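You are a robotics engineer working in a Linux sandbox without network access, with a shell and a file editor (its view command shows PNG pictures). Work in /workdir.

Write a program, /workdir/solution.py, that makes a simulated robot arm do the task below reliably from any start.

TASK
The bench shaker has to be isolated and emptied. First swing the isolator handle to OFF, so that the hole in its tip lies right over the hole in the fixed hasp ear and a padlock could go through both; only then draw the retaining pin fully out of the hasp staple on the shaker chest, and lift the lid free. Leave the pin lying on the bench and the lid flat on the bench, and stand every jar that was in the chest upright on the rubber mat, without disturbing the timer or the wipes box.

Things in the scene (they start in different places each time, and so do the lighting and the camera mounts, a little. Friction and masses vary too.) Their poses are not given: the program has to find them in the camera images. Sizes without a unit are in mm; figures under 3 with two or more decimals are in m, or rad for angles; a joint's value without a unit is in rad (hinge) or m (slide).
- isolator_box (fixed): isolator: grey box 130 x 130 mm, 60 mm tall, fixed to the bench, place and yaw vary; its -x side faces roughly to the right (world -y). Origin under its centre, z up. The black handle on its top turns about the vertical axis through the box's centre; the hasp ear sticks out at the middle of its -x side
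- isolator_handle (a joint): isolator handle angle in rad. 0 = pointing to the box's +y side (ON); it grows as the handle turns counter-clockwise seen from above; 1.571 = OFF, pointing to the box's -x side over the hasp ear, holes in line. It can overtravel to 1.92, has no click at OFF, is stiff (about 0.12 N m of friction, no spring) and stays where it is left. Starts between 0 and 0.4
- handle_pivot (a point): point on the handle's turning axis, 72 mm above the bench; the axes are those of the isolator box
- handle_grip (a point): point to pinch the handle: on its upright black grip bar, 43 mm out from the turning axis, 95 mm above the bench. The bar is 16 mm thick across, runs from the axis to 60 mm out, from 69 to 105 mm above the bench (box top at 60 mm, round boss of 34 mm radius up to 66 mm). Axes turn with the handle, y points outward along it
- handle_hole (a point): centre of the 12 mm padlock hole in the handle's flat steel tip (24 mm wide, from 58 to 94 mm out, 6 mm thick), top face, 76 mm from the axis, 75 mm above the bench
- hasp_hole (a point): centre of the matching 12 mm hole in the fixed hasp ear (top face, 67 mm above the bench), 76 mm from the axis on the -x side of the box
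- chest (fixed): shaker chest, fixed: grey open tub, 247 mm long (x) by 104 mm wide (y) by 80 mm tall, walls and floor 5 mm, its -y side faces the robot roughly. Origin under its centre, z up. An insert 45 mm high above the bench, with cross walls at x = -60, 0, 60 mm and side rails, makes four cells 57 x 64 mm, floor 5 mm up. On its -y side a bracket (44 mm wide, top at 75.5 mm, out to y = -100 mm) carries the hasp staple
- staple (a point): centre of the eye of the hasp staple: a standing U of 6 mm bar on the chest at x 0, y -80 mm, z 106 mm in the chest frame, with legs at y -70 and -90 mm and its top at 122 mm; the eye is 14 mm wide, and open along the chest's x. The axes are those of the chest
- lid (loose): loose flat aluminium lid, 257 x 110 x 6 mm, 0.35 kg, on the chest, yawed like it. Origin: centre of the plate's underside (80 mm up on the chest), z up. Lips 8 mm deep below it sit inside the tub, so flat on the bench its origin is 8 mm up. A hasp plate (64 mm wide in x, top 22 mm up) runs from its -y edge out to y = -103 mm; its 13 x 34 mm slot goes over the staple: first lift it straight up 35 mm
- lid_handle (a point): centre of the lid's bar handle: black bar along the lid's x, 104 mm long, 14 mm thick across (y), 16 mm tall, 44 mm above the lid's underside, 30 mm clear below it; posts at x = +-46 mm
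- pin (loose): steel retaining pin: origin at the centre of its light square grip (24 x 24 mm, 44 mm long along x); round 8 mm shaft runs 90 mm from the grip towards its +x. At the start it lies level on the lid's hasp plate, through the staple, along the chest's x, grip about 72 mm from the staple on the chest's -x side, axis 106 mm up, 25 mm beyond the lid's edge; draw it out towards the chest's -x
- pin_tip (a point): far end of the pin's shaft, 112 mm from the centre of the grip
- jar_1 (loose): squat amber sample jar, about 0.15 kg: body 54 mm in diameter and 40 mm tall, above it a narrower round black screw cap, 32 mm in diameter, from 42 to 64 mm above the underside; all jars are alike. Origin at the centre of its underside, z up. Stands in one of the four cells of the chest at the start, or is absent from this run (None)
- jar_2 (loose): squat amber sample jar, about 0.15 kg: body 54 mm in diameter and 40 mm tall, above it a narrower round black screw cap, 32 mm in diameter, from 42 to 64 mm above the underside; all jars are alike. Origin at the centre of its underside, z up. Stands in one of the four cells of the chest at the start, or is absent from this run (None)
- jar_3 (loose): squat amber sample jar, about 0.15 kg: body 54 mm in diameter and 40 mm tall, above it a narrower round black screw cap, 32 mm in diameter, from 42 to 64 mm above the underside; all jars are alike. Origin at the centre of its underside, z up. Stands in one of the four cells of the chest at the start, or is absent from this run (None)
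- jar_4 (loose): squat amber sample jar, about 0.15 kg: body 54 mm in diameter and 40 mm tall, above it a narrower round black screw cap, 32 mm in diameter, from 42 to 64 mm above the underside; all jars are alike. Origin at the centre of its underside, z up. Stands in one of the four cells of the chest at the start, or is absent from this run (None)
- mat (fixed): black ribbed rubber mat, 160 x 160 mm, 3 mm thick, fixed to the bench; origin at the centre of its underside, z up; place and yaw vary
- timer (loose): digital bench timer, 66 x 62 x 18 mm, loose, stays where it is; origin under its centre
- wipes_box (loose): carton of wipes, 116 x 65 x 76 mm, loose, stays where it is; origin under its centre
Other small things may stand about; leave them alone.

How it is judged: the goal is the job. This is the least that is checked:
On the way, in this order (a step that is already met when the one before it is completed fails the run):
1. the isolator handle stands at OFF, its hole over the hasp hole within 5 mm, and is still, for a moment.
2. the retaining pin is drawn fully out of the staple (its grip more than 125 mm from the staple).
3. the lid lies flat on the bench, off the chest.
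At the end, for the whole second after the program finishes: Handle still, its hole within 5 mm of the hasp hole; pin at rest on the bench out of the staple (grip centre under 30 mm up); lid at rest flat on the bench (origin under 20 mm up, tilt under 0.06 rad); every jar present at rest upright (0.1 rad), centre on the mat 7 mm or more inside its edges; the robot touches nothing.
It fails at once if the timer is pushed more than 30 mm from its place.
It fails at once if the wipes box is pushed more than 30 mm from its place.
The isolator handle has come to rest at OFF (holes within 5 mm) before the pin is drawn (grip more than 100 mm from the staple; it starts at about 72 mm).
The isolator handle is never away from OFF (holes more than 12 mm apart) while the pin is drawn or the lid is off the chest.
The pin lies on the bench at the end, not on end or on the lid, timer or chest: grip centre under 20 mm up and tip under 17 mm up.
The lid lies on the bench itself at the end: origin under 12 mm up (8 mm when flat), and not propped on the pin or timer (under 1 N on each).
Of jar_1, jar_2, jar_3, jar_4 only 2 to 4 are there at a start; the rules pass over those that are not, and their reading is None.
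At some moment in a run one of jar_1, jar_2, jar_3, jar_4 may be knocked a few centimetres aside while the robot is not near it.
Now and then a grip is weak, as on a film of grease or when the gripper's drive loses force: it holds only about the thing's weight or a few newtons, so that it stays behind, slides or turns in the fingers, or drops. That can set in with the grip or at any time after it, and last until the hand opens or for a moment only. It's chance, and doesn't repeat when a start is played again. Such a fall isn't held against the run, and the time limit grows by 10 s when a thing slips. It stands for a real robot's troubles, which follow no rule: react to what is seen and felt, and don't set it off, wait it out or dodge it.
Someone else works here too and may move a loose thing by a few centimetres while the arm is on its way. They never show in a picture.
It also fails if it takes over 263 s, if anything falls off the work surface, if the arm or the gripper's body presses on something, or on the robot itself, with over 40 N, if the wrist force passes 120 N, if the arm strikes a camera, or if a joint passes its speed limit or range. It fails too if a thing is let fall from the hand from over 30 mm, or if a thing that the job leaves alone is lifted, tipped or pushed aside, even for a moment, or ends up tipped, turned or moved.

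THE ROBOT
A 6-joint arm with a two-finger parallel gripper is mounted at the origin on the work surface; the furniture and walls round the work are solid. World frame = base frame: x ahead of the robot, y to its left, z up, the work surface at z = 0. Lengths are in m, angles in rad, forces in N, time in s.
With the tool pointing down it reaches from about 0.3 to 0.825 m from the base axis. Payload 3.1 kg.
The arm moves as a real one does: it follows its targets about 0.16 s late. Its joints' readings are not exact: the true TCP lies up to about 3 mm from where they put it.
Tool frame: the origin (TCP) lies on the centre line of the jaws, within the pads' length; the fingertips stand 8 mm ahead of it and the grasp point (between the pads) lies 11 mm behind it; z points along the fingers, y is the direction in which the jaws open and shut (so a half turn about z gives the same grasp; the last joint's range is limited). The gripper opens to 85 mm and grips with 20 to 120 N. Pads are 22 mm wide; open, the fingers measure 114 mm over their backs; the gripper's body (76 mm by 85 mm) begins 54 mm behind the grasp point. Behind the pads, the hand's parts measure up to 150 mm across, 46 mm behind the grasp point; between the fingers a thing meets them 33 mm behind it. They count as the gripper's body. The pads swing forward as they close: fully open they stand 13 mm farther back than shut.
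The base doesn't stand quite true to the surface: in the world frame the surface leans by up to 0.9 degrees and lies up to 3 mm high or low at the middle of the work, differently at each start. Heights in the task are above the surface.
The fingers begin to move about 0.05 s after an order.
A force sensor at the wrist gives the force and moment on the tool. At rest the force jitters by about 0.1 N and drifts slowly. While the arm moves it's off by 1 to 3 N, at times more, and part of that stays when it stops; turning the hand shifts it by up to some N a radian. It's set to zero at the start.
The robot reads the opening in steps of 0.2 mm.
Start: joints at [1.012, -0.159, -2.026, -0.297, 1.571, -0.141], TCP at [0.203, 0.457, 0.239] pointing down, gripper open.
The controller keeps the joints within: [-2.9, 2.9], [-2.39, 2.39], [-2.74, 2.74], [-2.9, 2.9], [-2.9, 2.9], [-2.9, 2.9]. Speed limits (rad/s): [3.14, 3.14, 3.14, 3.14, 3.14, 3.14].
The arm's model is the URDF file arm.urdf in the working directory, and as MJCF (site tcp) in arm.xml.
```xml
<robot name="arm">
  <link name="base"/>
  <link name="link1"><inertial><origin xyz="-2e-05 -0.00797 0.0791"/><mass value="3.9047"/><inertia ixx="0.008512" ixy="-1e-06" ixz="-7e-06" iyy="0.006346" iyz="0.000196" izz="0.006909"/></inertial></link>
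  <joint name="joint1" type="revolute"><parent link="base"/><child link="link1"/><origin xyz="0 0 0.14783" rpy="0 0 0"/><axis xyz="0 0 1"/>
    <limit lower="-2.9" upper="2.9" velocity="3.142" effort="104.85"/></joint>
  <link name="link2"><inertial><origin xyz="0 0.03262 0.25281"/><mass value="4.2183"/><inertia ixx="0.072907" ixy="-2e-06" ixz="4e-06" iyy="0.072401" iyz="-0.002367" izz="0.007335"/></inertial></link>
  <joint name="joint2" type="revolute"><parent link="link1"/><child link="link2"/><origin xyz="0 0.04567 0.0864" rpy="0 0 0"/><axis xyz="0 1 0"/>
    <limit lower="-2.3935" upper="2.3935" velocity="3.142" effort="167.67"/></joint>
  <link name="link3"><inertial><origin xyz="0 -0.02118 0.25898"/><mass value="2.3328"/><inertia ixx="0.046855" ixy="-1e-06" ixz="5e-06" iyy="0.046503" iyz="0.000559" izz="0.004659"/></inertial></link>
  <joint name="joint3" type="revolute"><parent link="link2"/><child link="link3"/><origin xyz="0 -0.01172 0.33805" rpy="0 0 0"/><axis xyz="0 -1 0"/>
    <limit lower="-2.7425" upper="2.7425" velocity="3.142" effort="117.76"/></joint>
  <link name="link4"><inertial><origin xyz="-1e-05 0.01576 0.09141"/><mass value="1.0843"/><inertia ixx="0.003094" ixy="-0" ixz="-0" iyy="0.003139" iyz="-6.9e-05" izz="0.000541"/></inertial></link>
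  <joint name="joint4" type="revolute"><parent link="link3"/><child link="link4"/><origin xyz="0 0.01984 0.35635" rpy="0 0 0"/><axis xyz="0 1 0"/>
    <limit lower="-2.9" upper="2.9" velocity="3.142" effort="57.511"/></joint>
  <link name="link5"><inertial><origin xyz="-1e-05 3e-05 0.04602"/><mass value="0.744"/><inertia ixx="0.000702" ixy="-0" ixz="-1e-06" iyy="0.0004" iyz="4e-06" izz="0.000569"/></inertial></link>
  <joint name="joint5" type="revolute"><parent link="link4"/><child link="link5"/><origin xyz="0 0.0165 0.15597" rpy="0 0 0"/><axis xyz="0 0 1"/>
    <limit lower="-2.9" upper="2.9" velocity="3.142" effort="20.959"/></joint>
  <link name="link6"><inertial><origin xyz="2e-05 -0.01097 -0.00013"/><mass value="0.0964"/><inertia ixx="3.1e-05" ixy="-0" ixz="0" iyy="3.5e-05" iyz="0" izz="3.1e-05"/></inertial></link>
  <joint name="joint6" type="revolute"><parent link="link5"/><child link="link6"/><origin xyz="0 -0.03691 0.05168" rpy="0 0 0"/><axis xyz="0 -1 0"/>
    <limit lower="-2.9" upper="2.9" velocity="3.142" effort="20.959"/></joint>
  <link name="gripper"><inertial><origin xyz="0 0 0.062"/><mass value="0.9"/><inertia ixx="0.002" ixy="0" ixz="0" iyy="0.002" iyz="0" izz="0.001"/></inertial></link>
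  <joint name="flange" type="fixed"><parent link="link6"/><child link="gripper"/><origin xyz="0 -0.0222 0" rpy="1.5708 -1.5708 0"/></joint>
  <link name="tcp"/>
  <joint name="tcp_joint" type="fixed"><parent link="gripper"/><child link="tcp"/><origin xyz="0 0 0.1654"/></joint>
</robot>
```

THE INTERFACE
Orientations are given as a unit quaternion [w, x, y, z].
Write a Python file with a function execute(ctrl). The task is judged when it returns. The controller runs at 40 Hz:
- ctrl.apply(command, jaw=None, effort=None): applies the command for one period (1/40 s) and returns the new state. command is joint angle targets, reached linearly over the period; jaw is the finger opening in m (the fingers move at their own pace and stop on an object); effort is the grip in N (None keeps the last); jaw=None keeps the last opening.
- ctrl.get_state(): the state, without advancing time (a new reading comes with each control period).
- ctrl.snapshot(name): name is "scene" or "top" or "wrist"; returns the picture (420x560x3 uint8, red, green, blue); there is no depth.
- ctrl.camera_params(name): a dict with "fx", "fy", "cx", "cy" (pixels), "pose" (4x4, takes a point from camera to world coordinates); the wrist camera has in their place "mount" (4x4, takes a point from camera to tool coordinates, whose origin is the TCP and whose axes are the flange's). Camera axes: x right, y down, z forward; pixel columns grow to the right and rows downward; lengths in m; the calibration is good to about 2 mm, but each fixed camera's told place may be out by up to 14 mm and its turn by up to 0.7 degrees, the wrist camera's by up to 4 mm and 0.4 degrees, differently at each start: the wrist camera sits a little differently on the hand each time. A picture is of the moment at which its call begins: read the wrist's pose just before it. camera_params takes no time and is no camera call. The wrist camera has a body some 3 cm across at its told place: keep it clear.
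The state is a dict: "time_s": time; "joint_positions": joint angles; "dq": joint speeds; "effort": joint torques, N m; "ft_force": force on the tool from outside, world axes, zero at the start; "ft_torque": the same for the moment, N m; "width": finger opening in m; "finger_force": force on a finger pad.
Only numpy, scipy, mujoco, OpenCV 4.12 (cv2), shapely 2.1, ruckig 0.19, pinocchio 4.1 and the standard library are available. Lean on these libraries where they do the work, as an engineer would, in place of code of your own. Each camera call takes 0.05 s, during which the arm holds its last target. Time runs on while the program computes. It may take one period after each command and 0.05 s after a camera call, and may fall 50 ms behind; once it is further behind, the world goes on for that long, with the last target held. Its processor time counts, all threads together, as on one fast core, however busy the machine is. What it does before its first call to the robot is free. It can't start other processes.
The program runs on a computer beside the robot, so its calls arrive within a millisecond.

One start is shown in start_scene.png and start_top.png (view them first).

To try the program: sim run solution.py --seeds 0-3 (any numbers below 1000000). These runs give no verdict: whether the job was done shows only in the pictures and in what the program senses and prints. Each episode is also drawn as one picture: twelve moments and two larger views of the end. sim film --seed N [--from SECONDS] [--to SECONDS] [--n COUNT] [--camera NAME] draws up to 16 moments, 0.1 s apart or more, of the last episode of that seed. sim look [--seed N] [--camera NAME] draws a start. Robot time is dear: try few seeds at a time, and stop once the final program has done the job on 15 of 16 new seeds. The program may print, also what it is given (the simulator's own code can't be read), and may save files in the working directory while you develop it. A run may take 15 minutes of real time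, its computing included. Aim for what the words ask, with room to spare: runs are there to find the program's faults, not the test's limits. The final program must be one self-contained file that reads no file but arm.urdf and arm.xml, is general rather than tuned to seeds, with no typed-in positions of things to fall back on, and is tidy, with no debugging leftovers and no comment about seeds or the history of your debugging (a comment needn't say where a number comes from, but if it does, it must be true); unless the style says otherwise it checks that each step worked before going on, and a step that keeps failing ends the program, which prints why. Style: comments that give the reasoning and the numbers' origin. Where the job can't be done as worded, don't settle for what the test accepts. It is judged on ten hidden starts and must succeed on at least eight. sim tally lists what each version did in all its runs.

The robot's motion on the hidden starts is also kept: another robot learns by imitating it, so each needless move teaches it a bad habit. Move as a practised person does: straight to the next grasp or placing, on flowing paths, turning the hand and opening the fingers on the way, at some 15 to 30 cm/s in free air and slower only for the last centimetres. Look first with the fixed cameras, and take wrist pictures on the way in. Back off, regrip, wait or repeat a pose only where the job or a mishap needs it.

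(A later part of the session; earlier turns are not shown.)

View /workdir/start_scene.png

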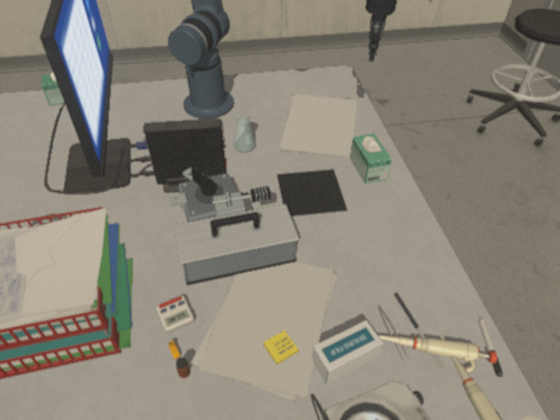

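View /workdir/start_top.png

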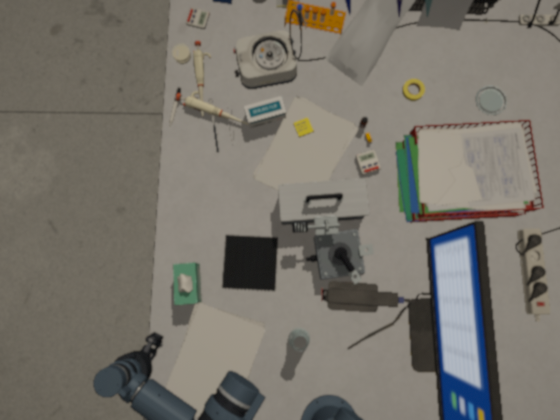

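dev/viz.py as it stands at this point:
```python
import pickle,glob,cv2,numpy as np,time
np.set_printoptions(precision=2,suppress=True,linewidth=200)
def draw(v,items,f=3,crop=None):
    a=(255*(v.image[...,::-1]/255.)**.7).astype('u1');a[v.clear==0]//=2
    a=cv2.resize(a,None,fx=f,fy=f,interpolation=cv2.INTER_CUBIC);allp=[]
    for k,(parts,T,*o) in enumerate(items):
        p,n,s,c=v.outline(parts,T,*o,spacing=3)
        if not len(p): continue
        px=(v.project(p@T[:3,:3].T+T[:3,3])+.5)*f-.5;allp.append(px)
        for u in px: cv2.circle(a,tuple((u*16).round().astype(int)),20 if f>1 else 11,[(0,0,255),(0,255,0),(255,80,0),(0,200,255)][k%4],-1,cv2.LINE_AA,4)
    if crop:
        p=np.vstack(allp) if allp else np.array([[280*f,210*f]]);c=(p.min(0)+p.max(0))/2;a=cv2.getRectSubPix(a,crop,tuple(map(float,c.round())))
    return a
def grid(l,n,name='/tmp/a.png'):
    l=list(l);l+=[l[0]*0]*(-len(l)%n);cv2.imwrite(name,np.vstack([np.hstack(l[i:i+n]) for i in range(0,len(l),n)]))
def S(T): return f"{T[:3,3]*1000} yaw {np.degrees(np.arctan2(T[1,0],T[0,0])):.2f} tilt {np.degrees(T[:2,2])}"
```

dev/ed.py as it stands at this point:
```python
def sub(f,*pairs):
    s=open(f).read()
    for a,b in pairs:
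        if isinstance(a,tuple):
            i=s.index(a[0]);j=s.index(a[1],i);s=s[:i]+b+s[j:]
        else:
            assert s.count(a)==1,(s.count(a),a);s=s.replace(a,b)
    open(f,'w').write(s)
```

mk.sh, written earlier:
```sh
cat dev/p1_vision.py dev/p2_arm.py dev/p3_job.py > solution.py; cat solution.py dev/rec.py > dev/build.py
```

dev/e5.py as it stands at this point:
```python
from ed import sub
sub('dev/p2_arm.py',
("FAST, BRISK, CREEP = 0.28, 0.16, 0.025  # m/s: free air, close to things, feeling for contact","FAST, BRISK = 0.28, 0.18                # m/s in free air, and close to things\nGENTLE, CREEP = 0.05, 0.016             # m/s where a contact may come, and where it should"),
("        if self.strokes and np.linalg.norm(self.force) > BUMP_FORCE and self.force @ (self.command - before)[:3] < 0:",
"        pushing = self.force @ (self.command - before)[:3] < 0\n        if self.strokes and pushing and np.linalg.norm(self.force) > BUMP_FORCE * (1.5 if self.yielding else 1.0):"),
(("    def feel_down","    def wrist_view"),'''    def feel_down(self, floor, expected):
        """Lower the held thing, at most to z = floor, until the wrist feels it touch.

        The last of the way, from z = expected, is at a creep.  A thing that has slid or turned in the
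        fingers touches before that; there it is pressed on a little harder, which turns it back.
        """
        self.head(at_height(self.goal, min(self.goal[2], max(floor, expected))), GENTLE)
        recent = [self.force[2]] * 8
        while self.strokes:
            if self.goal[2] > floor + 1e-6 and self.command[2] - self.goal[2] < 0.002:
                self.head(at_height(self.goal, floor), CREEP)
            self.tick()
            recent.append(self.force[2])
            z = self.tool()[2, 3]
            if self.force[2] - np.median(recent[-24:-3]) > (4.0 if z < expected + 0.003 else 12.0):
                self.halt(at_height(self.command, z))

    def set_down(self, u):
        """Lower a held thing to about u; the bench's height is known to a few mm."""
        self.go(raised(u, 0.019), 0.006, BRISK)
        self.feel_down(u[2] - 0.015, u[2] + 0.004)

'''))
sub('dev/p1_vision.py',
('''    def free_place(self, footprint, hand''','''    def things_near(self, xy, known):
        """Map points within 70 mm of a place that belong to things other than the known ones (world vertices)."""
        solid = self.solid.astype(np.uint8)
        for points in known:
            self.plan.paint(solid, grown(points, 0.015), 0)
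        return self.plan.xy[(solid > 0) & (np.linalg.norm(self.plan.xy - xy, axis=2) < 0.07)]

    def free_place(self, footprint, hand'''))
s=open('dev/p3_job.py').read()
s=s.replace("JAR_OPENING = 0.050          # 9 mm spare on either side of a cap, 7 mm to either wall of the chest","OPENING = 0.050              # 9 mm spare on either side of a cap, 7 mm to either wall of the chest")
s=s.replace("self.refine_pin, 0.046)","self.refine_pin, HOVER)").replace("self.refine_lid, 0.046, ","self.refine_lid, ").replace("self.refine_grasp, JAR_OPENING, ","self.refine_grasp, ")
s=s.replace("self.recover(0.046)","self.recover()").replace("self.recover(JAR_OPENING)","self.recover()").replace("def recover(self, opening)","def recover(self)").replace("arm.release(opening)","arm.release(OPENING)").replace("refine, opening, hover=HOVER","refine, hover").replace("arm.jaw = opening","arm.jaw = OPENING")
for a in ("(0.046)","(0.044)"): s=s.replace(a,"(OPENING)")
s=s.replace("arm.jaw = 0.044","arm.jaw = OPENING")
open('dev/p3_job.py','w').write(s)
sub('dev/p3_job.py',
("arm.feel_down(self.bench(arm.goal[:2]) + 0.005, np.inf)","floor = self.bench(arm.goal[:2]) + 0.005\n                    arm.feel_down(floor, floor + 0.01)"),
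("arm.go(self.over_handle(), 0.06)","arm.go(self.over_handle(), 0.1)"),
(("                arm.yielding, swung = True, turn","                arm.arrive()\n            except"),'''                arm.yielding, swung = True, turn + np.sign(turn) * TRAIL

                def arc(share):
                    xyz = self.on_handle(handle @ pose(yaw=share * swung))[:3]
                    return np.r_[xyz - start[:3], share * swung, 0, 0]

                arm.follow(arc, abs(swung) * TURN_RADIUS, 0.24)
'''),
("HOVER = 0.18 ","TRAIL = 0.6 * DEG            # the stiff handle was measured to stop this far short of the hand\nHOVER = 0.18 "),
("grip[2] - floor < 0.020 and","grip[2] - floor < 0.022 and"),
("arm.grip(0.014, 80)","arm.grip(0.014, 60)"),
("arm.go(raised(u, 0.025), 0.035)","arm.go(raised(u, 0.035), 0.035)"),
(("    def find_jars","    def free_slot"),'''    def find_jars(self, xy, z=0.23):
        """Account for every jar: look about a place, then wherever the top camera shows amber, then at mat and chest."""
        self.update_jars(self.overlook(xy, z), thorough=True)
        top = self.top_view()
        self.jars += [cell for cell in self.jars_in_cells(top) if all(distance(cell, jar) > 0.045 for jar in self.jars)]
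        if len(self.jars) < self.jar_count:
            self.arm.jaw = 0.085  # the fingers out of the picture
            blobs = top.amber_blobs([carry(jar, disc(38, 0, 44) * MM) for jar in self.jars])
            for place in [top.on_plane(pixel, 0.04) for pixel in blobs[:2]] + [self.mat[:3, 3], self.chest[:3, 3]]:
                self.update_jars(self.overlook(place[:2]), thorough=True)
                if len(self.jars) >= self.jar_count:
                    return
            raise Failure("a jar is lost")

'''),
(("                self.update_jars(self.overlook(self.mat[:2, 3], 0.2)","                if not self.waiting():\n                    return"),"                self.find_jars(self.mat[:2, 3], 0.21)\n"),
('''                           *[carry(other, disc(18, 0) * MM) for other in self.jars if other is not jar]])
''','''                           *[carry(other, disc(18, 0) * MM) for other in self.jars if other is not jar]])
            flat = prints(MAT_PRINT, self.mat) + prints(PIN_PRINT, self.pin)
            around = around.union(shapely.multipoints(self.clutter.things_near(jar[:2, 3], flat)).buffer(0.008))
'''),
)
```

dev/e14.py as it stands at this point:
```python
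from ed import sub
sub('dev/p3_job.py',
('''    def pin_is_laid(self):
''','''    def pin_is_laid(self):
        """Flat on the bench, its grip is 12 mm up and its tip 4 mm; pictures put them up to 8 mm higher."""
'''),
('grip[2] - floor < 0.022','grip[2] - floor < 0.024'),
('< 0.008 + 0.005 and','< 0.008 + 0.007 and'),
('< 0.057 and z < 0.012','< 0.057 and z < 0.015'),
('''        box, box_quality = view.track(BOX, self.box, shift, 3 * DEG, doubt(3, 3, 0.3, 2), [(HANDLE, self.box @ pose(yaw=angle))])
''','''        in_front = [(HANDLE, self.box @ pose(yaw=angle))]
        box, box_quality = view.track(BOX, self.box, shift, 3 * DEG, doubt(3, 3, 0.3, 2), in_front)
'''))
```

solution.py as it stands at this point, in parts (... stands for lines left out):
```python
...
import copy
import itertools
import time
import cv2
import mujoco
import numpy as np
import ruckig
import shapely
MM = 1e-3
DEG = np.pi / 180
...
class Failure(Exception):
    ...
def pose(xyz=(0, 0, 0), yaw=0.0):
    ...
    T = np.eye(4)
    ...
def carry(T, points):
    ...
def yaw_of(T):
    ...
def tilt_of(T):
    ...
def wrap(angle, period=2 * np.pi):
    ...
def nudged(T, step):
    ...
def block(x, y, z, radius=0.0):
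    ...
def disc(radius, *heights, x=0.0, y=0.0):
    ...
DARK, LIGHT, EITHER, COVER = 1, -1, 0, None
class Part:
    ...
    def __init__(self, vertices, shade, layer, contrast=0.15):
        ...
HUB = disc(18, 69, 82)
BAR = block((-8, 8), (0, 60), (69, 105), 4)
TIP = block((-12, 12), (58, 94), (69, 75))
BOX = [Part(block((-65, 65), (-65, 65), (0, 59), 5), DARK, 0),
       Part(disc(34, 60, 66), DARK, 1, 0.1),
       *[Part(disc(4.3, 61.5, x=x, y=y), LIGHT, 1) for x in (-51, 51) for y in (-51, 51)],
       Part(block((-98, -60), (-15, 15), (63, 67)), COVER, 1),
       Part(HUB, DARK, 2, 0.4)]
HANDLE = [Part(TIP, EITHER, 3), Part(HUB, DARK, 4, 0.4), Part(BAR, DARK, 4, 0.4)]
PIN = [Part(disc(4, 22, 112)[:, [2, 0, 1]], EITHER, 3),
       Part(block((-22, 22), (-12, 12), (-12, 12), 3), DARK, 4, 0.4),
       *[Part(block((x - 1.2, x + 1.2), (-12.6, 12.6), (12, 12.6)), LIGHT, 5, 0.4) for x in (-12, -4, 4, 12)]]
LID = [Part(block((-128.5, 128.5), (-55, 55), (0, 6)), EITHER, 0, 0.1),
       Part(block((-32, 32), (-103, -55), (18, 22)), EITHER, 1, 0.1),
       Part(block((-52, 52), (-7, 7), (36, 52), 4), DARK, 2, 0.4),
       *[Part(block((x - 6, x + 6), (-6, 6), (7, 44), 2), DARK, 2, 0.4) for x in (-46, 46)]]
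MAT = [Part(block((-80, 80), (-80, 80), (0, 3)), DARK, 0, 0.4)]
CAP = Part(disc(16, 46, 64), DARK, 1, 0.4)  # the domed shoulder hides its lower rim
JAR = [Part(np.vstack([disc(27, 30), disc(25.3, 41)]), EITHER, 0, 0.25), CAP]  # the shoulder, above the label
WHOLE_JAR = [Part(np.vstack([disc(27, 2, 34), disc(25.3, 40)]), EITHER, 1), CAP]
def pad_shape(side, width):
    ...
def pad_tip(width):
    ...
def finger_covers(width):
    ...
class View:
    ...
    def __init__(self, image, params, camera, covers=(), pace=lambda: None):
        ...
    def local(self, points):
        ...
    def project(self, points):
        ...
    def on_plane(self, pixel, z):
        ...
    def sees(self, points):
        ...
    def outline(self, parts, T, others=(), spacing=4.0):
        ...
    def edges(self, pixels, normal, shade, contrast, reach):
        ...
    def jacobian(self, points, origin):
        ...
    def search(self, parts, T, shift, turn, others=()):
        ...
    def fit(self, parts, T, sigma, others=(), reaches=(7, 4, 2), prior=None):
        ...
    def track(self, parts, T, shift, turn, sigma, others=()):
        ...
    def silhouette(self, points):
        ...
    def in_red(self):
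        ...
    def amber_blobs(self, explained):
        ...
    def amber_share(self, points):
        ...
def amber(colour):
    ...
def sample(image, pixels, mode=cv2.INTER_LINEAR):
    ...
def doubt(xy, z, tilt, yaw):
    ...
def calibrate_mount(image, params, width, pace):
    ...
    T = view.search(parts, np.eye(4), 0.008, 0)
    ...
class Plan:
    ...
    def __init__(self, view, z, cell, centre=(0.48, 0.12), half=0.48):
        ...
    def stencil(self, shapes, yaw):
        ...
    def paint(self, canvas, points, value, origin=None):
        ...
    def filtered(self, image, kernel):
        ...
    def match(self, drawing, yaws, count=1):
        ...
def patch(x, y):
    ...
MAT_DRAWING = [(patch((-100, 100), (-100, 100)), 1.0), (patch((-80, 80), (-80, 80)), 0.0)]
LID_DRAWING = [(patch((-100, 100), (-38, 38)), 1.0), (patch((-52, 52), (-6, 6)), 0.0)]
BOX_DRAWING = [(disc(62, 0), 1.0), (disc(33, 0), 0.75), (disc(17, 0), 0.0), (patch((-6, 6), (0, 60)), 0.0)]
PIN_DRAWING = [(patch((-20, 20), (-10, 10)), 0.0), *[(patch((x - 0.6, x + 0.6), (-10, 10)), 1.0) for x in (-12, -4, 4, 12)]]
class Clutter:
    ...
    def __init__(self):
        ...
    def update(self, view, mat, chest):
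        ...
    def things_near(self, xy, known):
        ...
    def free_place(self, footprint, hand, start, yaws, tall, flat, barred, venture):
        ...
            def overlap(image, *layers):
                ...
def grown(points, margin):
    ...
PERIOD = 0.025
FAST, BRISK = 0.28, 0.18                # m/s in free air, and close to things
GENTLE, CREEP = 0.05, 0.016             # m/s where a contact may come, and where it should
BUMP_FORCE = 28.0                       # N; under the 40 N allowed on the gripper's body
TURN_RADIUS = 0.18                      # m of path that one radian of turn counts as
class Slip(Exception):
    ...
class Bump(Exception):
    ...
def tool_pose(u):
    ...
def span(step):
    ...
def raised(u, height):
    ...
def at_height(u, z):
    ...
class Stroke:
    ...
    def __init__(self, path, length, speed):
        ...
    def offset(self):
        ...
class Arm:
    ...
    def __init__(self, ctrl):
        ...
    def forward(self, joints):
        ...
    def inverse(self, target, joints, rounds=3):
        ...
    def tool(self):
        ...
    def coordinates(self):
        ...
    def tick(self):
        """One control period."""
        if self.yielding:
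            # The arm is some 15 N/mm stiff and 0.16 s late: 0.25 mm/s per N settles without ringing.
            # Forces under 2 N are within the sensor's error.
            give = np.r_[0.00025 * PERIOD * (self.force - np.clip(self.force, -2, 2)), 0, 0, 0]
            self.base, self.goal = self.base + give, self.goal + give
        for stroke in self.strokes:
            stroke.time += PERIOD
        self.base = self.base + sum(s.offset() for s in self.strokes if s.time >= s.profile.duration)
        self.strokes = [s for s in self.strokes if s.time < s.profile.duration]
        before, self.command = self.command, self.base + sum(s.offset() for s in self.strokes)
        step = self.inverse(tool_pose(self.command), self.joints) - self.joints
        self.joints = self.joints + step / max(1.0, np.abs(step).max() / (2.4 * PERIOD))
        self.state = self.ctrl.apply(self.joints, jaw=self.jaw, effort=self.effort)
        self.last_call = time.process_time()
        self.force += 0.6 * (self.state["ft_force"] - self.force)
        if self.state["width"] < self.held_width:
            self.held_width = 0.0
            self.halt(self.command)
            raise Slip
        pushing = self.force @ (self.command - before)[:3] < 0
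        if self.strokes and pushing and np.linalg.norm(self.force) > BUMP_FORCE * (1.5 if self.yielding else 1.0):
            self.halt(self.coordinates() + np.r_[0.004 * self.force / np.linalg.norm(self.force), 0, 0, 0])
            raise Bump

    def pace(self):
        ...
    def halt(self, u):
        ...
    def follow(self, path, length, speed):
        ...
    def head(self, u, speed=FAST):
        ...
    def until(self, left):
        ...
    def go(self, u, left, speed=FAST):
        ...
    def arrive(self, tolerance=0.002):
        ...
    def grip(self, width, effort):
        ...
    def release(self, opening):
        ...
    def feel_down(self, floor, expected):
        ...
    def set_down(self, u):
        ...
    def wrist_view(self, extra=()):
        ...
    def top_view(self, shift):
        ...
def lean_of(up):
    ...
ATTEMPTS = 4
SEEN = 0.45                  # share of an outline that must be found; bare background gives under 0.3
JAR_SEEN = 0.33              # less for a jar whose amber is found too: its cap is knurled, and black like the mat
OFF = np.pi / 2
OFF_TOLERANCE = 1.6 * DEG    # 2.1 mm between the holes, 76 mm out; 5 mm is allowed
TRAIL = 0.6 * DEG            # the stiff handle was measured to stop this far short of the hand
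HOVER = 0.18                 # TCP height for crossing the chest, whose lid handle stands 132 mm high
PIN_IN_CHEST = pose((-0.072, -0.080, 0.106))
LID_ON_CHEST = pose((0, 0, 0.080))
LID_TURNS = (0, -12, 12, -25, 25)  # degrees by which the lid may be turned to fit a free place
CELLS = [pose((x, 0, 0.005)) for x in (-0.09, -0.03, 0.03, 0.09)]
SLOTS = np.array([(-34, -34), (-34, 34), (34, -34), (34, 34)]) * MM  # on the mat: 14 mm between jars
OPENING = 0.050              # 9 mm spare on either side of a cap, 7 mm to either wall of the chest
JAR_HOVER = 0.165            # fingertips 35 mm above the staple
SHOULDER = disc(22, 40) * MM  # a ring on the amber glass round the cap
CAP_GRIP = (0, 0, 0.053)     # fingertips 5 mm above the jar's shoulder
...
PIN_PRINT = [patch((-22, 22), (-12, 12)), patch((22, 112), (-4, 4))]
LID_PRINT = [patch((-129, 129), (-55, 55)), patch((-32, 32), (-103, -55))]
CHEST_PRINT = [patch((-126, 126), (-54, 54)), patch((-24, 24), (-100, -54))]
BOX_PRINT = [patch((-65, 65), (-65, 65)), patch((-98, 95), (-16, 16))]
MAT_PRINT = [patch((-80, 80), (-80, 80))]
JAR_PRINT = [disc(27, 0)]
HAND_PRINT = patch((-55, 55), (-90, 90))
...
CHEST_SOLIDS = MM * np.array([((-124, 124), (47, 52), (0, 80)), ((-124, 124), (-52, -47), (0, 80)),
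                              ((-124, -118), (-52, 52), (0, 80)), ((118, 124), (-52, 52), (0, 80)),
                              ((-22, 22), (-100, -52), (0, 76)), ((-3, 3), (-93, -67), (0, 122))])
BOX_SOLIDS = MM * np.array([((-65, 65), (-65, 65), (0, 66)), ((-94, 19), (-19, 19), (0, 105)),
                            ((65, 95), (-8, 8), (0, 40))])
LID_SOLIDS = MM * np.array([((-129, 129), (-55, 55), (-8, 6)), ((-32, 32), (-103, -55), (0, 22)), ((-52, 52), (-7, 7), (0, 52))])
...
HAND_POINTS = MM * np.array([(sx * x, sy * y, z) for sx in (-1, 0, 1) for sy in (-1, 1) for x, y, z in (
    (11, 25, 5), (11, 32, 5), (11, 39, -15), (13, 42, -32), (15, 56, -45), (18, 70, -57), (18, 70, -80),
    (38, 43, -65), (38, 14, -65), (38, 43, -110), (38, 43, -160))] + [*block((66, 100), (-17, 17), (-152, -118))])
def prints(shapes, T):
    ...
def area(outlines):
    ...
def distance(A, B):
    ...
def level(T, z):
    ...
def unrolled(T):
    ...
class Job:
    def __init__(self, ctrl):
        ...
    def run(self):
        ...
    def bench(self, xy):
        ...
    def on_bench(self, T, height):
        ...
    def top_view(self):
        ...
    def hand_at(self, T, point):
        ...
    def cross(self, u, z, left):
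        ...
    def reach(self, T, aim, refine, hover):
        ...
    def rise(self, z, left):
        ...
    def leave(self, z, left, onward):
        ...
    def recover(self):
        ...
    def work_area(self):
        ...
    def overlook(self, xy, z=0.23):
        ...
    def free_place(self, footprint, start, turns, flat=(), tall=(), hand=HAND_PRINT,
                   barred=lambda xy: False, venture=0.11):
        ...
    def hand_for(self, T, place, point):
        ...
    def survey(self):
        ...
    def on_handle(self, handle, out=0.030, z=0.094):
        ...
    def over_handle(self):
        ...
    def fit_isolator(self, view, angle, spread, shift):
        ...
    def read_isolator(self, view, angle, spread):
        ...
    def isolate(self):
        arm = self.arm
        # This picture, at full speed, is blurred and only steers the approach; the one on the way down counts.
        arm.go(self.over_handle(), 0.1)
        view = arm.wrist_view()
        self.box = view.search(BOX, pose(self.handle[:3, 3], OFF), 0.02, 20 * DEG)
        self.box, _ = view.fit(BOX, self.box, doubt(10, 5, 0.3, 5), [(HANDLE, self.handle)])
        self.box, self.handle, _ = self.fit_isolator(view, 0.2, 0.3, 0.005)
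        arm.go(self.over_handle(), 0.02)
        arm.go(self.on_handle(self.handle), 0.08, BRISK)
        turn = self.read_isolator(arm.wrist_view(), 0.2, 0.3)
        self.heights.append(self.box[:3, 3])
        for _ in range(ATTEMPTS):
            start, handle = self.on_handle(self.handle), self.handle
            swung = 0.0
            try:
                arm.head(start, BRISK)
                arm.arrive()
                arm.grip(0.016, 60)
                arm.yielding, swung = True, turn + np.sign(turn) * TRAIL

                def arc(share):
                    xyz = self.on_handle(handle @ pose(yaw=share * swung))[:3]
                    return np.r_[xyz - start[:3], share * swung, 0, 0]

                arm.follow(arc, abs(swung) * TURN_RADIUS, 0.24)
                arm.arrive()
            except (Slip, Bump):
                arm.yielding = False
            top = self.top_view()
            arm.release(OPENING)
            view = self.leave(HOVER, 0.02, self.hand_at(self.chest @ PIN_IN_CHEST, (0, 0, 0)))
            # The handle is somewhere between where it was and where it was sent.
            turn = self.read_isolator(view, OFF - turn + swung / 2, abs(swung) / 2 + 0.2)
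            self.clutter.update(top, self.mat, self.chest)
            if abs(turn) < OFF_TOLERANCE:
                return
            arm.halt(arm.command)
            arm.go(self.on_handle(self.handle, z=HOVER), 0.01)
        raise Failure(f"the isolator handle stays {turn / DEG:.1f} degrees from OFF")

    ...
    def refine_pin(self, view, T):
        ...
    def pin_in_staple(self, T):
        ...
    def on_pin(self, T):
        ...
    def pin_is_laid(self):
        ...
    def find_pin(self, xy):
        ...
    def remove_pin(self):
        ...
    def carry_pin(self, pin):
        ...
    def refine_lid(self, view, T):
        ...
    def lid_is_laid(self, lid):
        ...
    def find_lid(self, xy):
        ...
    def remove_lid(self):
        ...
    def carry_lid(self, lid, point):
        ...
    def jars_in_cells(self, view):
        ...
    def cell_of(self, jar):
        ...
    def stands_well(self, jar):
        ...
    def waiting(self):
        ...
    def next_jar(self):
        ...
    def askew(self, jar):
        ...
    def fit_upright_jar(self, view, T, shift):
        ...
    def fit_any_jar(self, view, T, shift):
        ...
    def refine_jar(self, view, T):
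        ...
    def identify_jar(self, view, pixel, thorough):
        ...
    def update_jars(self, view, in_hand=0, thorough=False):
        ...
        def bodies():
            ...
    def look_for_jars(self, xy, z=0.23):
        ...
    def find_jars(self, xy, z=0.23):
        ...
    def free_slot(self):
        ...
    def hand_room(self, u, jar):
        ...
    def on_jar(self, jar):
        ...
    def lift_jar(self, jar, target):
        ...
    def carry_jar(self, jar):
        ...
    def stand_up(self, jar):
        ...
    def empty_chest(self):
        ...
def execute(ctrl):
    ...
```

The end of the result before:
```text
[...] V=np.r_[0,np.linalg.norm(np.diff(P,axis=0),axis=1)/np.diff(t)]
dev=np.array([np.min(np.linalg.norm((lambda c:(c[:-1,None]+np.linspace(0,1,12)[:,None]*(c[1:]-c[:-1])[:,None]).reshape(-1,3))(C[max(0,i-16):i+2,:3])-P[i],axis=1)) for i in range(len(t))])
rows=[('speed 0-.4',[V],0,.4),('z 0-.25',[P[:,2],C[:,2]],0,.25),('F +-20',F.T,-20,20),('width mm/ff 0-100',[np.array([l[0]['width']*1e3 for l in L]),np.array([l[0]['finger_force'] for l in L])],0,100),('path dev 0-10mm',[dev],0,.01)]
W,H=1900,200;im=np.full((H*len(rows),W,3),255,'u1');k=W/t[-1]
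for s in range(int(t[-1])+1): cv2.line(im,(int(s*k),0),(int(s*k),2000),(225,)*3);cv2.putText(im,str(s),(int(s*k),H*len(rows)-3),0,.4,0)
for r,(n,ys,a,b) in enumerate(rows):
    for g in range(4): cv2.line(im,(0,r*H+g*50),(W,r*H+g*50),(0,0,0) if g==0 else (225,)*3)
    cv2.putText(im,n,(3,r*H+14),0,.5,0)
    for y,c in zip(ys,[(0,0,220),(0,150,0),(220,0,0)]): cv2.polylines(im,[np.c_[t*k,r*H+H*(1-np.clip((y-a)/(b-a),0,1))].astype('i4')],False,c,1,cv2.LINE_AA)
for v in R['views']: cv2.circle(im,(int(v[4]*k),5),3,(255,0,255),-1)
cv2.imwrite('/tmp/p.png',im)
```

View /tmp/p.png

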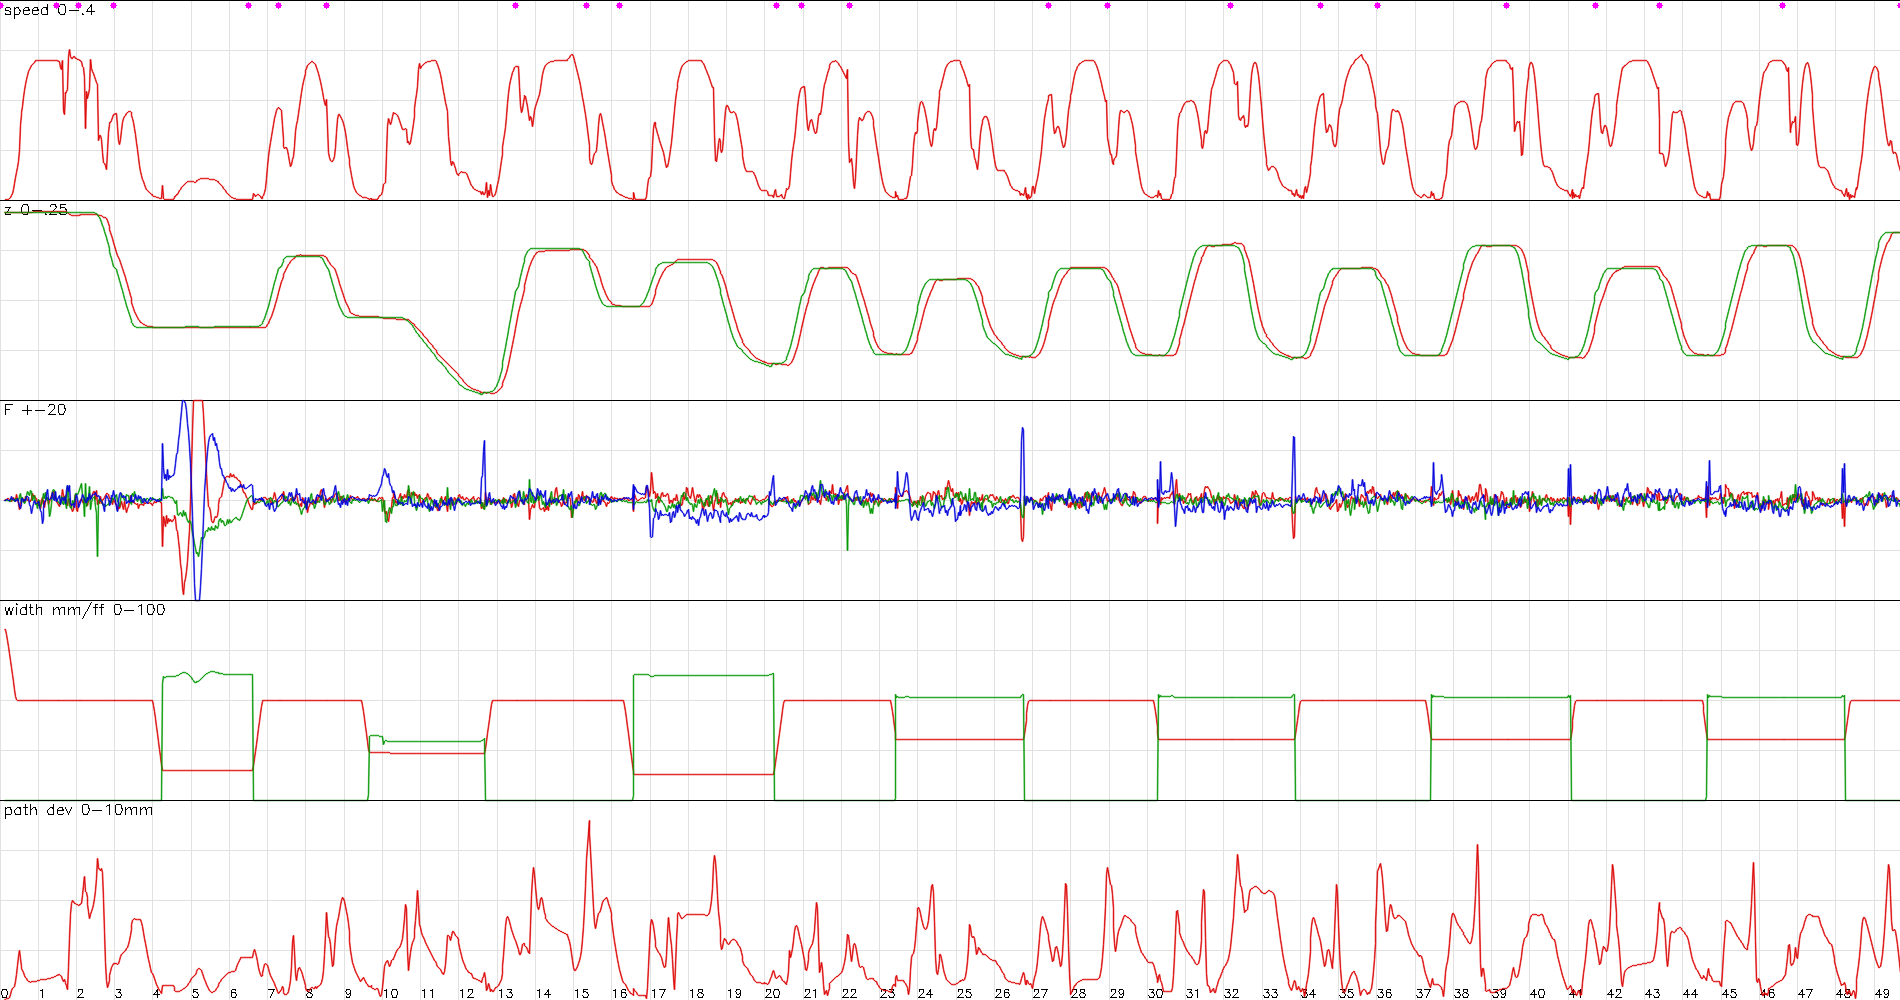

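```bash
cd /workdir && cat > dev/q6.py <<'E'
from viz import *
fs=sorted(glob.glob('data/run_*'))
for f in fs[2:]:
    R=pickle.load(open(f,'rb'));L=[l for l in R['log'] if l[0]['time_s']<8 and l[0]['finger_force']>20 and l[0]['width']<.02]
    if not L: continue
    F=np.array([l[0]['ft_force'] for l in L]);b=[x[2] for x in R['fits'] if x[0]==4 and x[1]=='BOX'][-1]
    print(f[-12:-4],'max',np.linalg.norm(F,axis=1).max().round(1),F.min(0).round(),F.max(0).round(),S(b))
for l in L[::3]: print(round(l[0]['time_s'],2),l[0]['ft_force'].round(),l[0]['ft_torque'].round(2),(l[1][:3]*1e3).round(1),(l[2]*1e3).round(1),np.round(l[0]['dq'],2))
E
python dev/q6.py
```

```text
99227254 max 16.5 [-10.  -6.  -5.] [15.  1.  9.] [488.42 -68.4   -1.19] yaw 83.05 tilt [0.5  0.14]
99227608 max 11.1 [-7. -4. -0.] [11.  2.  7.] [482.86 -29.89  -7.57] yaw 93.67 tilt [-0.38 -0.32]
99227615 max 17.3 [-9. -6. -3.] [16.  1.  8.] [489.46 -45.34  -5.33] yaw 89.82 tilt [-0.03 -0.44]
99227620 max 21.1 [-9. -7. -5.] [19.  1. 11.] [479.34 -55.28  -5.86] yaw 83.31 tilt [-0.23 -0.42]
99227625 max 12.9 [-8. -5. -0.] [13.  3.  8.] [481.24 -62.84   2.31] yaw 89.10 tilt [ 0.27 -0.21]
99227904 max 17.3 [-10.  -7.  -2.] [15.  1. 14.] [476.27 -31.94   0.6 ] yaw 90.72 tilt [ 0.35 -0.43]
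99228068 max 17.5 [-10.  -7.  -2.] [16.  1. 14.] [476.27 -31.94   0.6 ] yaw 90.72 tilt [ 0.36 -0.42]
8319_490 max 20.8 [-11.  -7.  -7.] [19.  1. 14.] [463.78 -67.31  -4.47] yaw 79.18 tilt [-0.48 -0.58]
8387_195 max 17.1 [-9. -5.  2.] [ 9.  4. 14.] [473.99 -72.19  -2.7 ] yaw 88.03 tilt [-0.1  -0.11]
8869_553 max 20.8 [-11.  -8.  -8.] [19.  0. 14.] [463.76 -67.3   -4.54] yaw 79.17 tilt [-0.49 -0.57]
8876_572 max 17.3 [-10.  -5.   2.] [ 9.  4. 14.] [474.   -72.2   -2.66] yaw 88.04 tilt [-0.1 -0.1]
9323_563 max 18.7 [-11.  -7.  -4.] [17.  2. 15.] [476.42 -68.22  -5.44] yaw 89.57 tilt [-0.5  -0.72]
9400_429 max 15.9 [-9. -4. -1.] [12.  3. 12.] [487.64 -66.1    0.83] yaw 78.35 tilt [-0.15 -0.1 ]
9417_175 max 15.8 [-9. -5. -2.] [14.  2. 13.] [484.81 -73.    -4.68] yaw 80.28 tilt [-0.3  -0.57]
9429_894 max 16.7 [-10.  -5.  -2.] [14.  1. 13.] [490.69 -31.96  -3.96] yaw 85.46 tilt [ 0.13 -0.28]
9443_302 max 17.3 [-10.  -5.  -2.] [14.  2. 14.] [479.31 -74.72  -3.63] yaw 78.83 tilt [-0.21 -0.58]
9485_881 max 19.3 [-12.  -7.  -6.] [17.  3. 15.] [466.64 -59.44  -6.15] yaw 78.70 tilt [ 0.36 -0.41]
9516_239 max 16.3 [-10.  -6.   0.] [10.  2. 13.] [484.34 -76.82  -1.63] yaw 73.44 tilt [ 0.09 -0.42]
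30656_38 max 13.0 [-6. -4.  2.] [13.  2.  9.] [470.73 -44.93  -1.41] yaw 96.25 tilt [-0.18 -0.28]
0707_913 max 13.6 [-7. -4. -0.] [11.  2. 11.] [485.94 -52.57   2.05] yaw 85.49 tilt [0.49 0.55]
1231_400 max 18.1 [-9. -5. -5.] [17.  2. 13.] [471.05 -48.77  -7.12] yaw 84.86 tilt [-0.51 -0.49]
1362_547 max 12.4 [-7. -4.  2.] [12.  2.  9.] [489.55 -37.94  -3.11] yaw 97.22 tilt [-0.51 -0.22]
1366_355 max 22.6 [-10. -10.  -7.] [20.  4. 12.] [481.53 -42.11  -0.9 ] yaw 79.69 tilt [-0.38  0.11]
1786_788 max 48.6 [-19. -11. -26.] [40.  2. 21.] [468.   -35.57  -3.69] yaw 72.60 tilt [-0.31  0.26]
4.25 [-9.  2. 11.] [ 0.31  1.68 -0.  ] [438.4 -26.5  90.3] [438.8 -26.   90.7] [ 0.01 -0.04  0.01  0.04 -0.03  0.03]
4.33 [-5.  1.  5.] [ 0.21  0.93 -0.03] [438.4 -26.5  90.3] [438.8 -26.   90.7] [-0.    0.01  0.01  0.    0.01 -0.  ]
4.4 [-4.  1.  4.] [ 0.13  0.58 -0.04] [438.3 -26.6  90.4] [438.8 -26.   90.7] [ 0.    0.   -0.   -0.   -0.01  0.  ]
4.47 [-4.  0.  5.] [ 0.15  0.65 -0.03] [438.2 -27.   90.4] [438.8 -26.   90.7] [-0. -0. -0.  0.  0. -0.]
4.55 [-4. -0.  6.] [ 0.08  0.63 -0.14] [437.8 -28.1  90.5] [438.7 -26.1  90.7] [-0.   -0.   -0.01 -0.01 -0.02 -0.22]
4.62 [-6. -0.  9.] [ 0.14  0.96 -0.17] [437.4 -30.   90.5] [438.6 -26.8  90.7] [-0.02 -0.   -0.   -0.   -0.01 -0.43]
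4.7 [-10.  -3.  13.] [-0.39  1.79 -0.31] [437.  -32.5  90.7] [438.3 -27.9  90.6] [-0.04 -0.01 -0.01 -0.   -0.02 -0.7 ]
4.78 [-17.  -3.  20.] [-0.38  2.92 -0.33] [436.8 -35.4  90.9] [438.  -29.7  90.6] [-0.07 -0.   -0.01  0.   -0.   -0.98]
4.85 [-16.  -2.  19.] [-0.43  2.8  -0.3 ] [436.7 -38.4  91.3] [437.7 -32.   90.6] [-0.08 -0.   -0.    0.   -0.   -1.18]
4.92 [-9. -4. 13.] [-0.61  1.62 -0.3 ] [436.9 -41.4  91.6] [437.6 -34.7  90.6] [-0.09  0.01  0.   -0.    0.   -1.28]
5.0 [ 6. -5.  2.] [-0.94 -1.18 -0.36] [437.5 -44.3  91.8] [437.6 -37.5  90.7] [-0.09  0.01  0.01 -0.01  0.01 -1.32]
5.08 [ 31.  -9. -17.] [-1.46 -5.8  -0.6 ] [438.7 -47.2  91.8] [437.8 -40.2  90.8] [-0.09  0.01  0.01 -0.01  0.02 -1.34]
5.15 [ 40. -11. -26.] [-1.9  -7.34 -0.84] [440.6 -50.   91.6] [438.4 -42.9  90.9] [-0.08  0.05  0.04 -0.    0.   -1.35]
5.22 [ 33. -10. -20.] [-1.68 -6.1  -0.81] [442.9 -52.7  91.2] [439.4 -45.8  90.9] [-0.07  0.07  0.06 -0.   -0.01 -1.37]
5.3 [23. -8. -9.] [-1.16 -4.06 -0.67] [445.3 -55.2  90.9] [440.9 -48.6  90.8] [-0.06  0.09  0.08 -0.02 -0.03 -1.37]
5.38 [10. -6.  4.] [-0.99 -1.58 -0.47] [447.7 -57.5  90.8] [442.6 -51.3  90.7] [-0.06  0.09  0.08 -0.01 -0.01 -1.36]
5.45 [-1. -6. 12.] [-0.85  0.05 -0.29] [450.1 -59.5  90.9] [444.6 -53.8  90.6] [-0.05  0.1   0.09 -0.01 -0.01 -1.36]
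5.53 [-4. -5. 13.] [-0.8   0.69 -0.19] [452.5 -61.3  91.1] [446.7 -56.1  90.6] [-0.04  0.1   0.1  -0.   -0.   -1.34]
5.6 [-4. -6. 12.] [-0.8   0.65 -0.19] [454.9 -62.8  91.3] [449.  -58.1  90.6] [-0.03  0.1   0.1  -0.    0.   -1.31]
5.67 [-3. -6. 10.] [-0.81  0.36 -0.19] [457.  -63.8  91.5] [451.3 -59.8  90.7] [-0.03  0.1   0.1   0.    0.   -1.23]
5.75 [ 0. -4.  7.] [-0.79 -0.03 -0.23] [458.5 -64.5  91.6] [453.6 -61.1  90.7] [-0.02  0.09  0.09 -0.    0.   -1.06]
5.83 [ 2. -4.  5.] [-0.77 -0.4  -0.28] [459.4 -64.8  91.7] [455.5 -62.1  90.7] [-0.01  0.07  0.07 -0.    0.   -0.82]
5.9 [ 4. -5.  4.] [-0.74 -0.66 -0.28] [459.7 -64.9  91.8] [457.  -62.7  90.8] [-0.    0.05  0.05 -0.    0.   -0.55]
5.97 [ 5. -5.  3.] [-0.72 -0.85 -0.29] [459.8 -65.   91.8] [457.9 -63.   90.8] [-0.    0.03  0.03  0.    0.   -0.32]
6.05 [ 5. -4.  2.] [-0.7  -0.92 -0.3 ] [459.9 -65.1  91.9] [458.4 -63.2  90.8] [-0.    0.01  0.01 -0.    0.   -0.16]
6.12 [ 5. -4.  2.] [-0.66 -0.91 -0.28] [459.9 -65.1  91.9] [458.7 -63.2  90.8] [ 0.    0.01  0.01  0.    0.   -0.08]
6.2 [ 4. -4.  2.] [-0.63 -0.8  -0.25] [460.  -65.1  91.9] [458.8 -63.3  90.8] [ 0.    0.    0.    0.    0.   -0.03]
6.28 [ 4. -4.  3.] [-0.61 -0.69 -0.24] [460.  -65.2  91.9] [458.9 -63.3  90.8] [ 0.    0.    0.   -0.    0.   -0.02]
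6.35 [ 2. -3.  2.] [-0.41 -0.39 -0.18] [460.  -65.2  91.9] [459.  -63.3  90.8] [-0.    0.    0.01  0.01  0.   -0.03]
6.42 [ 1. -1.  2.] [-0.13 -0.31 -0.15] [460.1 -65.2  91.9] [459.  -63.4  90.8] [-0.    0.    0.02  0.03  0.01 -0.02]
6.5 [-1.  0.  3.] [ 0.02 -0.06 -0.09] [460.1 -65.2  91.9] [459.1 -63.4  90.8] [-0.01  0.    0.01  0.02  0.01 -0.02]
```

```bash
cd /workdir && mk(){ sed -e "s/abs(swung) \* TURN_RADIUS, 0.24)/abs(swung) * TURN_RADIUS, $2)/; s/arm.grip(0.016, 60)/arm.grip(0.016, $3)/; s/give = np.r_\[0.00025/give = np.r_[$4/" dev/build.py > dev/$1.py; echo 'Job.run=lambda s:(s.survey(),s.isolate())' >> dev/$1.py; sim run dev/$1.py --seeds 300 | grep -E "peaks|isolate"; }; mk hA 0.16 60 0.00025; mk hB 0.24 25 0.00025
```

```text
  peaks (forces smoothed over 0.04 s; joint_speed as a share of its limit): {'wrist_N': 46.82, 'joint_speed': 0.29}
    8.0 isolate 90.81
  peaks (forces smoothed over 0.04 s; joint_speed as a share of its limit): {'wrist_N': 34.16, 'joint_speed': 0.44}
    7.5 isolate 90.46
```

```bash
cd /workdir && mk(){ sed -e "s/abs(swung) \* TURN_RADIUS, 0.24)/abs(swung) * TURN_RADIUS, $2)/; s/arm.grip(0.016, 60)/arm.grip(0.016, $3)/; s/give = np.r_\[0.00025/give = np.r_[$4/" dev/build.py > dev/$1.py; echo 'Job.run=lambda s:(s.survey(),s.isolate())' >> dev/$1.py; sim run dev/$1.py --seeds 300 | grep -E "peaks|isolate"; }; mk hC 0.24 25 0.0001; python dev/q6.py | tail -34 | cut -c1-110
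```

```text
  peaks (forces smoothed over 0.04 s; joint_speed as a share of its limit): {'wrist_N': 25.13, 'joint_speed': 0.43}
    7.2 isolate 89.96
0707_913 max 13.6 [-7. -4. -0.] [11.  2. 11.] [485.94 -52.57   2.05] yaw 85.49 tilt [0.49 0.55]
1231_400 max 18.1 [-9. -5. -5.] [17.  2. 13.] [471.05 -48.77  -7.12] yaw 84.86 tilt [-0.51 -0.49]
1362_547 max 12.4 [-7. -4.  2.] [12.  2.  9.] [489.55 -37.94  -3.11] yaw 97.22 tilt [-0.51 -0.22]
1366_355 max 22.6 [-10. -10.  -7.] [20.  4. 12.] [481.53 -42.11  -0.9 ] yaw 79.69 tilt [-0.38  0.11]
1786_788 max 48.6 [-19. -11. -26.] [40.  2. 21.] [468.   -35.57  -3.69] yaw 72.60 tilt [-0.31  0.26]
1846_697 max 49.9 [-18. -11. -28.] [40.  2. 20.] [468.   -35.57  -3.67] yaw 72.61 tilt [-0.31  0.27]
1874_479 max 35.1 [-17. -10. -17.] [30.  1. 21.] [467.99 -35.61  -3.65] yaw 72.62 tilt [-0.3   0.31]
1910_237 max 26.9 [-17.  -9.  -8.] [21.  1. 20.] [468.   -35.57  -3.67] yaw 72.61 tilt [-0.31  0.27]
4.25 [-4.  1.  4.] [ 0.12  0.78 -0.01] [438.4 -26.5  90.3] [438.8 -26.   90.6] [ 0.01 -0.02  0.01  0.04 -0.02 
4.33 [-3.  0.  3.] [ 0.06  0.48 -0.02] [438.4 -26.5  90.3] [438.8 -26.   90.6] [ 0.    0.   -0.   -0.01 -0.   
4.4 [-2.  1.  2.] [ 0.07  0.3  -0.02] [438.4 -26.6  90.3] [438.7 -26.   90.6] [ 0.  0.  0. -0. -0.  0.]
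4.47 [-2.  0.  2.] [ 0.05  0.29 -0.02] [438.2 -27.   90.3] [438.7 -26.   90.6] [-0.  0.  0.  0.  0.  0.]
4.55 [-3. -0.  3.] [ 0.03  0.44 -0.13] [438.  -28.1  90.3] [438.7 -26.1  90.6] [-0.   -0.   -0.01 -0.01 -0.02 
4.62 [-2. -1.  5.] [-0.1   0.32 -0.19] [437.6 -30.   90.3] [438.5 -26.8  90.6] [-0.02 -0.   -0.   -0.   -0.01 
4.7 [-7. -3. 10.] [-0.52  1.27 -0.31] [437.3 -32.5  90.4] [438.3 -27.9  90.6] [-0.04 -0.01 -0.01 -0.   -0.01 -
4.78 [-15.  -4.  16.] [-0.55  2.37 -0.34] [437.1 -35.4  90.5] [438.  -29.7  90.5] [-0.06 -0.   -0.01  0.   -0.
4.85 [-17.  -3.  20.] [-0.49  3.04 -0.31] [437.2 -38.4  90.6] [437.7 -32.   90.5] [-0.08  0.   -0.    0.   -0.
4.92 [-12.  -4.  17.] [-0.57  2.17 -0.3 ] [437.5 -41.3  90.7] [437.6 -34.7  90.5] [-0.09  0.    0.   -0.    0.
5.0 [ 2. -5.  6.] [-0.93 -0.45 -0.36] [438.2 -44.3  90.9] [437.6 -37.5  90.6] [-0.09  0.01  0.   -0.03  0.01 -
5.08 [17. -8. -5.] [-1.21 -3.23 -0.49] [439.3 -47.1  90.9] [437.9 -40.3  90.7] [-0.08  0.03  0.01 -0.04  0.01 
5.15 [20. -8. -7.] [-1.24 -3.75 -0.58] [440.8 -49.8  90.9] [438.6 -43.1  90.7] [-0.08  0.05  0.04 -0.   -0.   
5.22 [19. -9. -7.] [-1.22 -3.56 -0.6 ] [442.5 -52.4  90.9] [439.6 -45.9  90.7] [-0.07  0.06  0.06 -0.   -0.   
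5.3 [18. -8. -4.] [-1.23 -3.15 -0.61] [444.5 -54.8  90.9] [440.9 -48.6  90.7] [-0.06  0.07  0.07 -0.   -0.   -
5.38 [16. -7. -1.] [-1.22 -2.71 -0.61] [446.6 -57.1  90.9] [442.5 -51.2  90.7] [-0.06  0.08  0.08 -0.   -0.   
5.45 [12. -7.  0.] [-1.22 -2.37 -0.58] [449.  -59.1  90.9] [444.3 -53.6  90.6] [-0.05  0.09  0.09 -0.   -0.   
5.53 [11. -7. -0.] [-1.23 -2.13 -0.57] [451.5 -60.8  90.9] [446.3 -55.9  90.6] [-0.04  0.1   0.1  -0.   -0.   
5.6 [11. -8.  1.] [-1.24 -1.97 -0.57] [454.  -62.2  90.9] [448.6 -57.9  90.7] [-0.03  0.1   0.1  -0.   -0.   -
5.67 [ 9. -8.  1.] [-1.24 -1.82 -0.53] [456.2 -63.3  90.9] [451.  -59.6  90.7] [-0.03  0.1   0.1  -0.   -0.   
5.75 [10. -6.  1.] [-1.2  -1.74 -0.52] [457.8 -63.9  91. ] [453.3 -61.   90.7] [-0.02  0.09  0.09 -0.    0.   
5.83 [ 9. -6.  2.] [-1.15 -1.71 -0.51] [458.7 -64.2  91. ] [455.3 -62.   90.7] [-0.01  0.07  0.07  0.    0.   
5.9 [10. -7.  3.] [-1.1  -1.65 -0.45] [459.1 -64.3  91. ] [456.8 -62.6  90.7] [-0.    0.05  0.05 -0.    0.   -
5.97 [ 9. -7.  3.] [-1.07 -1.61 -0.43] [459.2 -64.4  91. ] [457.8 -62.9  90.7] [-0.    0.03  0.03  0.    0.   
6.05 [ 8. -7.  3.] [-1.04 -1.53 -0.42] [459.3 -64.4  91. ] [458.3 -63.1  90.7] [ 0.    0.01  0.01 -0.   -0.   
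6.12 [ 8. -6.  3.] [-1.01 -1.47 -0.39] [459.3 -64.5  91. ] [458.6 -63.2  90.7] [ 0.    0.01  0.01 -0.    0.
```

```bash
cd /workdir && cat > dev/e15.py <<'E'
from ed import sub
sub('dev/p2_arm.py',('0.25 mm/s per N settles','0.1 mm/s per N settles'),('np.r_[0.00025 *','np.r_[0.0001 *'))
sub('dev/p3_job.py',('arm.grip(0.016, 60)','arm.grip(0.016, 25)  # lightly, so that the bar can slide where the hand strays from the circle'))
E
python dev/e15.py && sh dev/mk.sh && md5sum solution.py && sim run solution.py --seeds 400-403
```

```text
bf9a27db420f87413305c1b7c65516e8  solution.py
seed 400: ran (50.38 s)
  peaks (forces smoothed over 0.04 s; joint_speed as a share of its limit): {'wrist_N': 12.44, 'joint_speed': 0.42}
  printed:
    Done: isolator OFF, pin and lid on the bench, 4 jars on the mat.
seed 401: ran (42.6 s)
  peaks (forces smoothed over 0.04 s; joint_speed as a share of its limit): {'wrist_N': 11.66, 'joint_speed': 0.44}
  printed:
    Done: isolator OFF, pin and lid on the bench, 3 jars on the mat.
seed 402: ran (54.33 s)
  peaks (forces smoothed over 0.04 s; joint_speed as a share of its limit): {'wrist_N': 13.41, 'joint_speed': 0.42}
  printed:
    Done: isolator OFF, pin and lid on the bench, 4 jars on the mat.
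seed 403: ran (49.93 s, 0.05 s of it while the program computed)
  peaks (forces smoothed over 0.04 s; joint_speed as a share of its limit): {'wrist_N': 12.83, 'joint_speed': 0.43}; upsets: ['jar_1 knocked at 7.3 s']
  printed:
    Done: isolator OFF, pin and lid on the bench, 4 jars on the mat.
seed 400 drawn, picture: /workdir/pics/film_55_400.png
seed 401 drawn, picture: /workdir/pics/film_55_401.png
seed 402 drawn, picture: /workdir/pics/film_55_402.png
seed 403 drawn, picture: /workdir/pics/film_55_403.png
4 run
```

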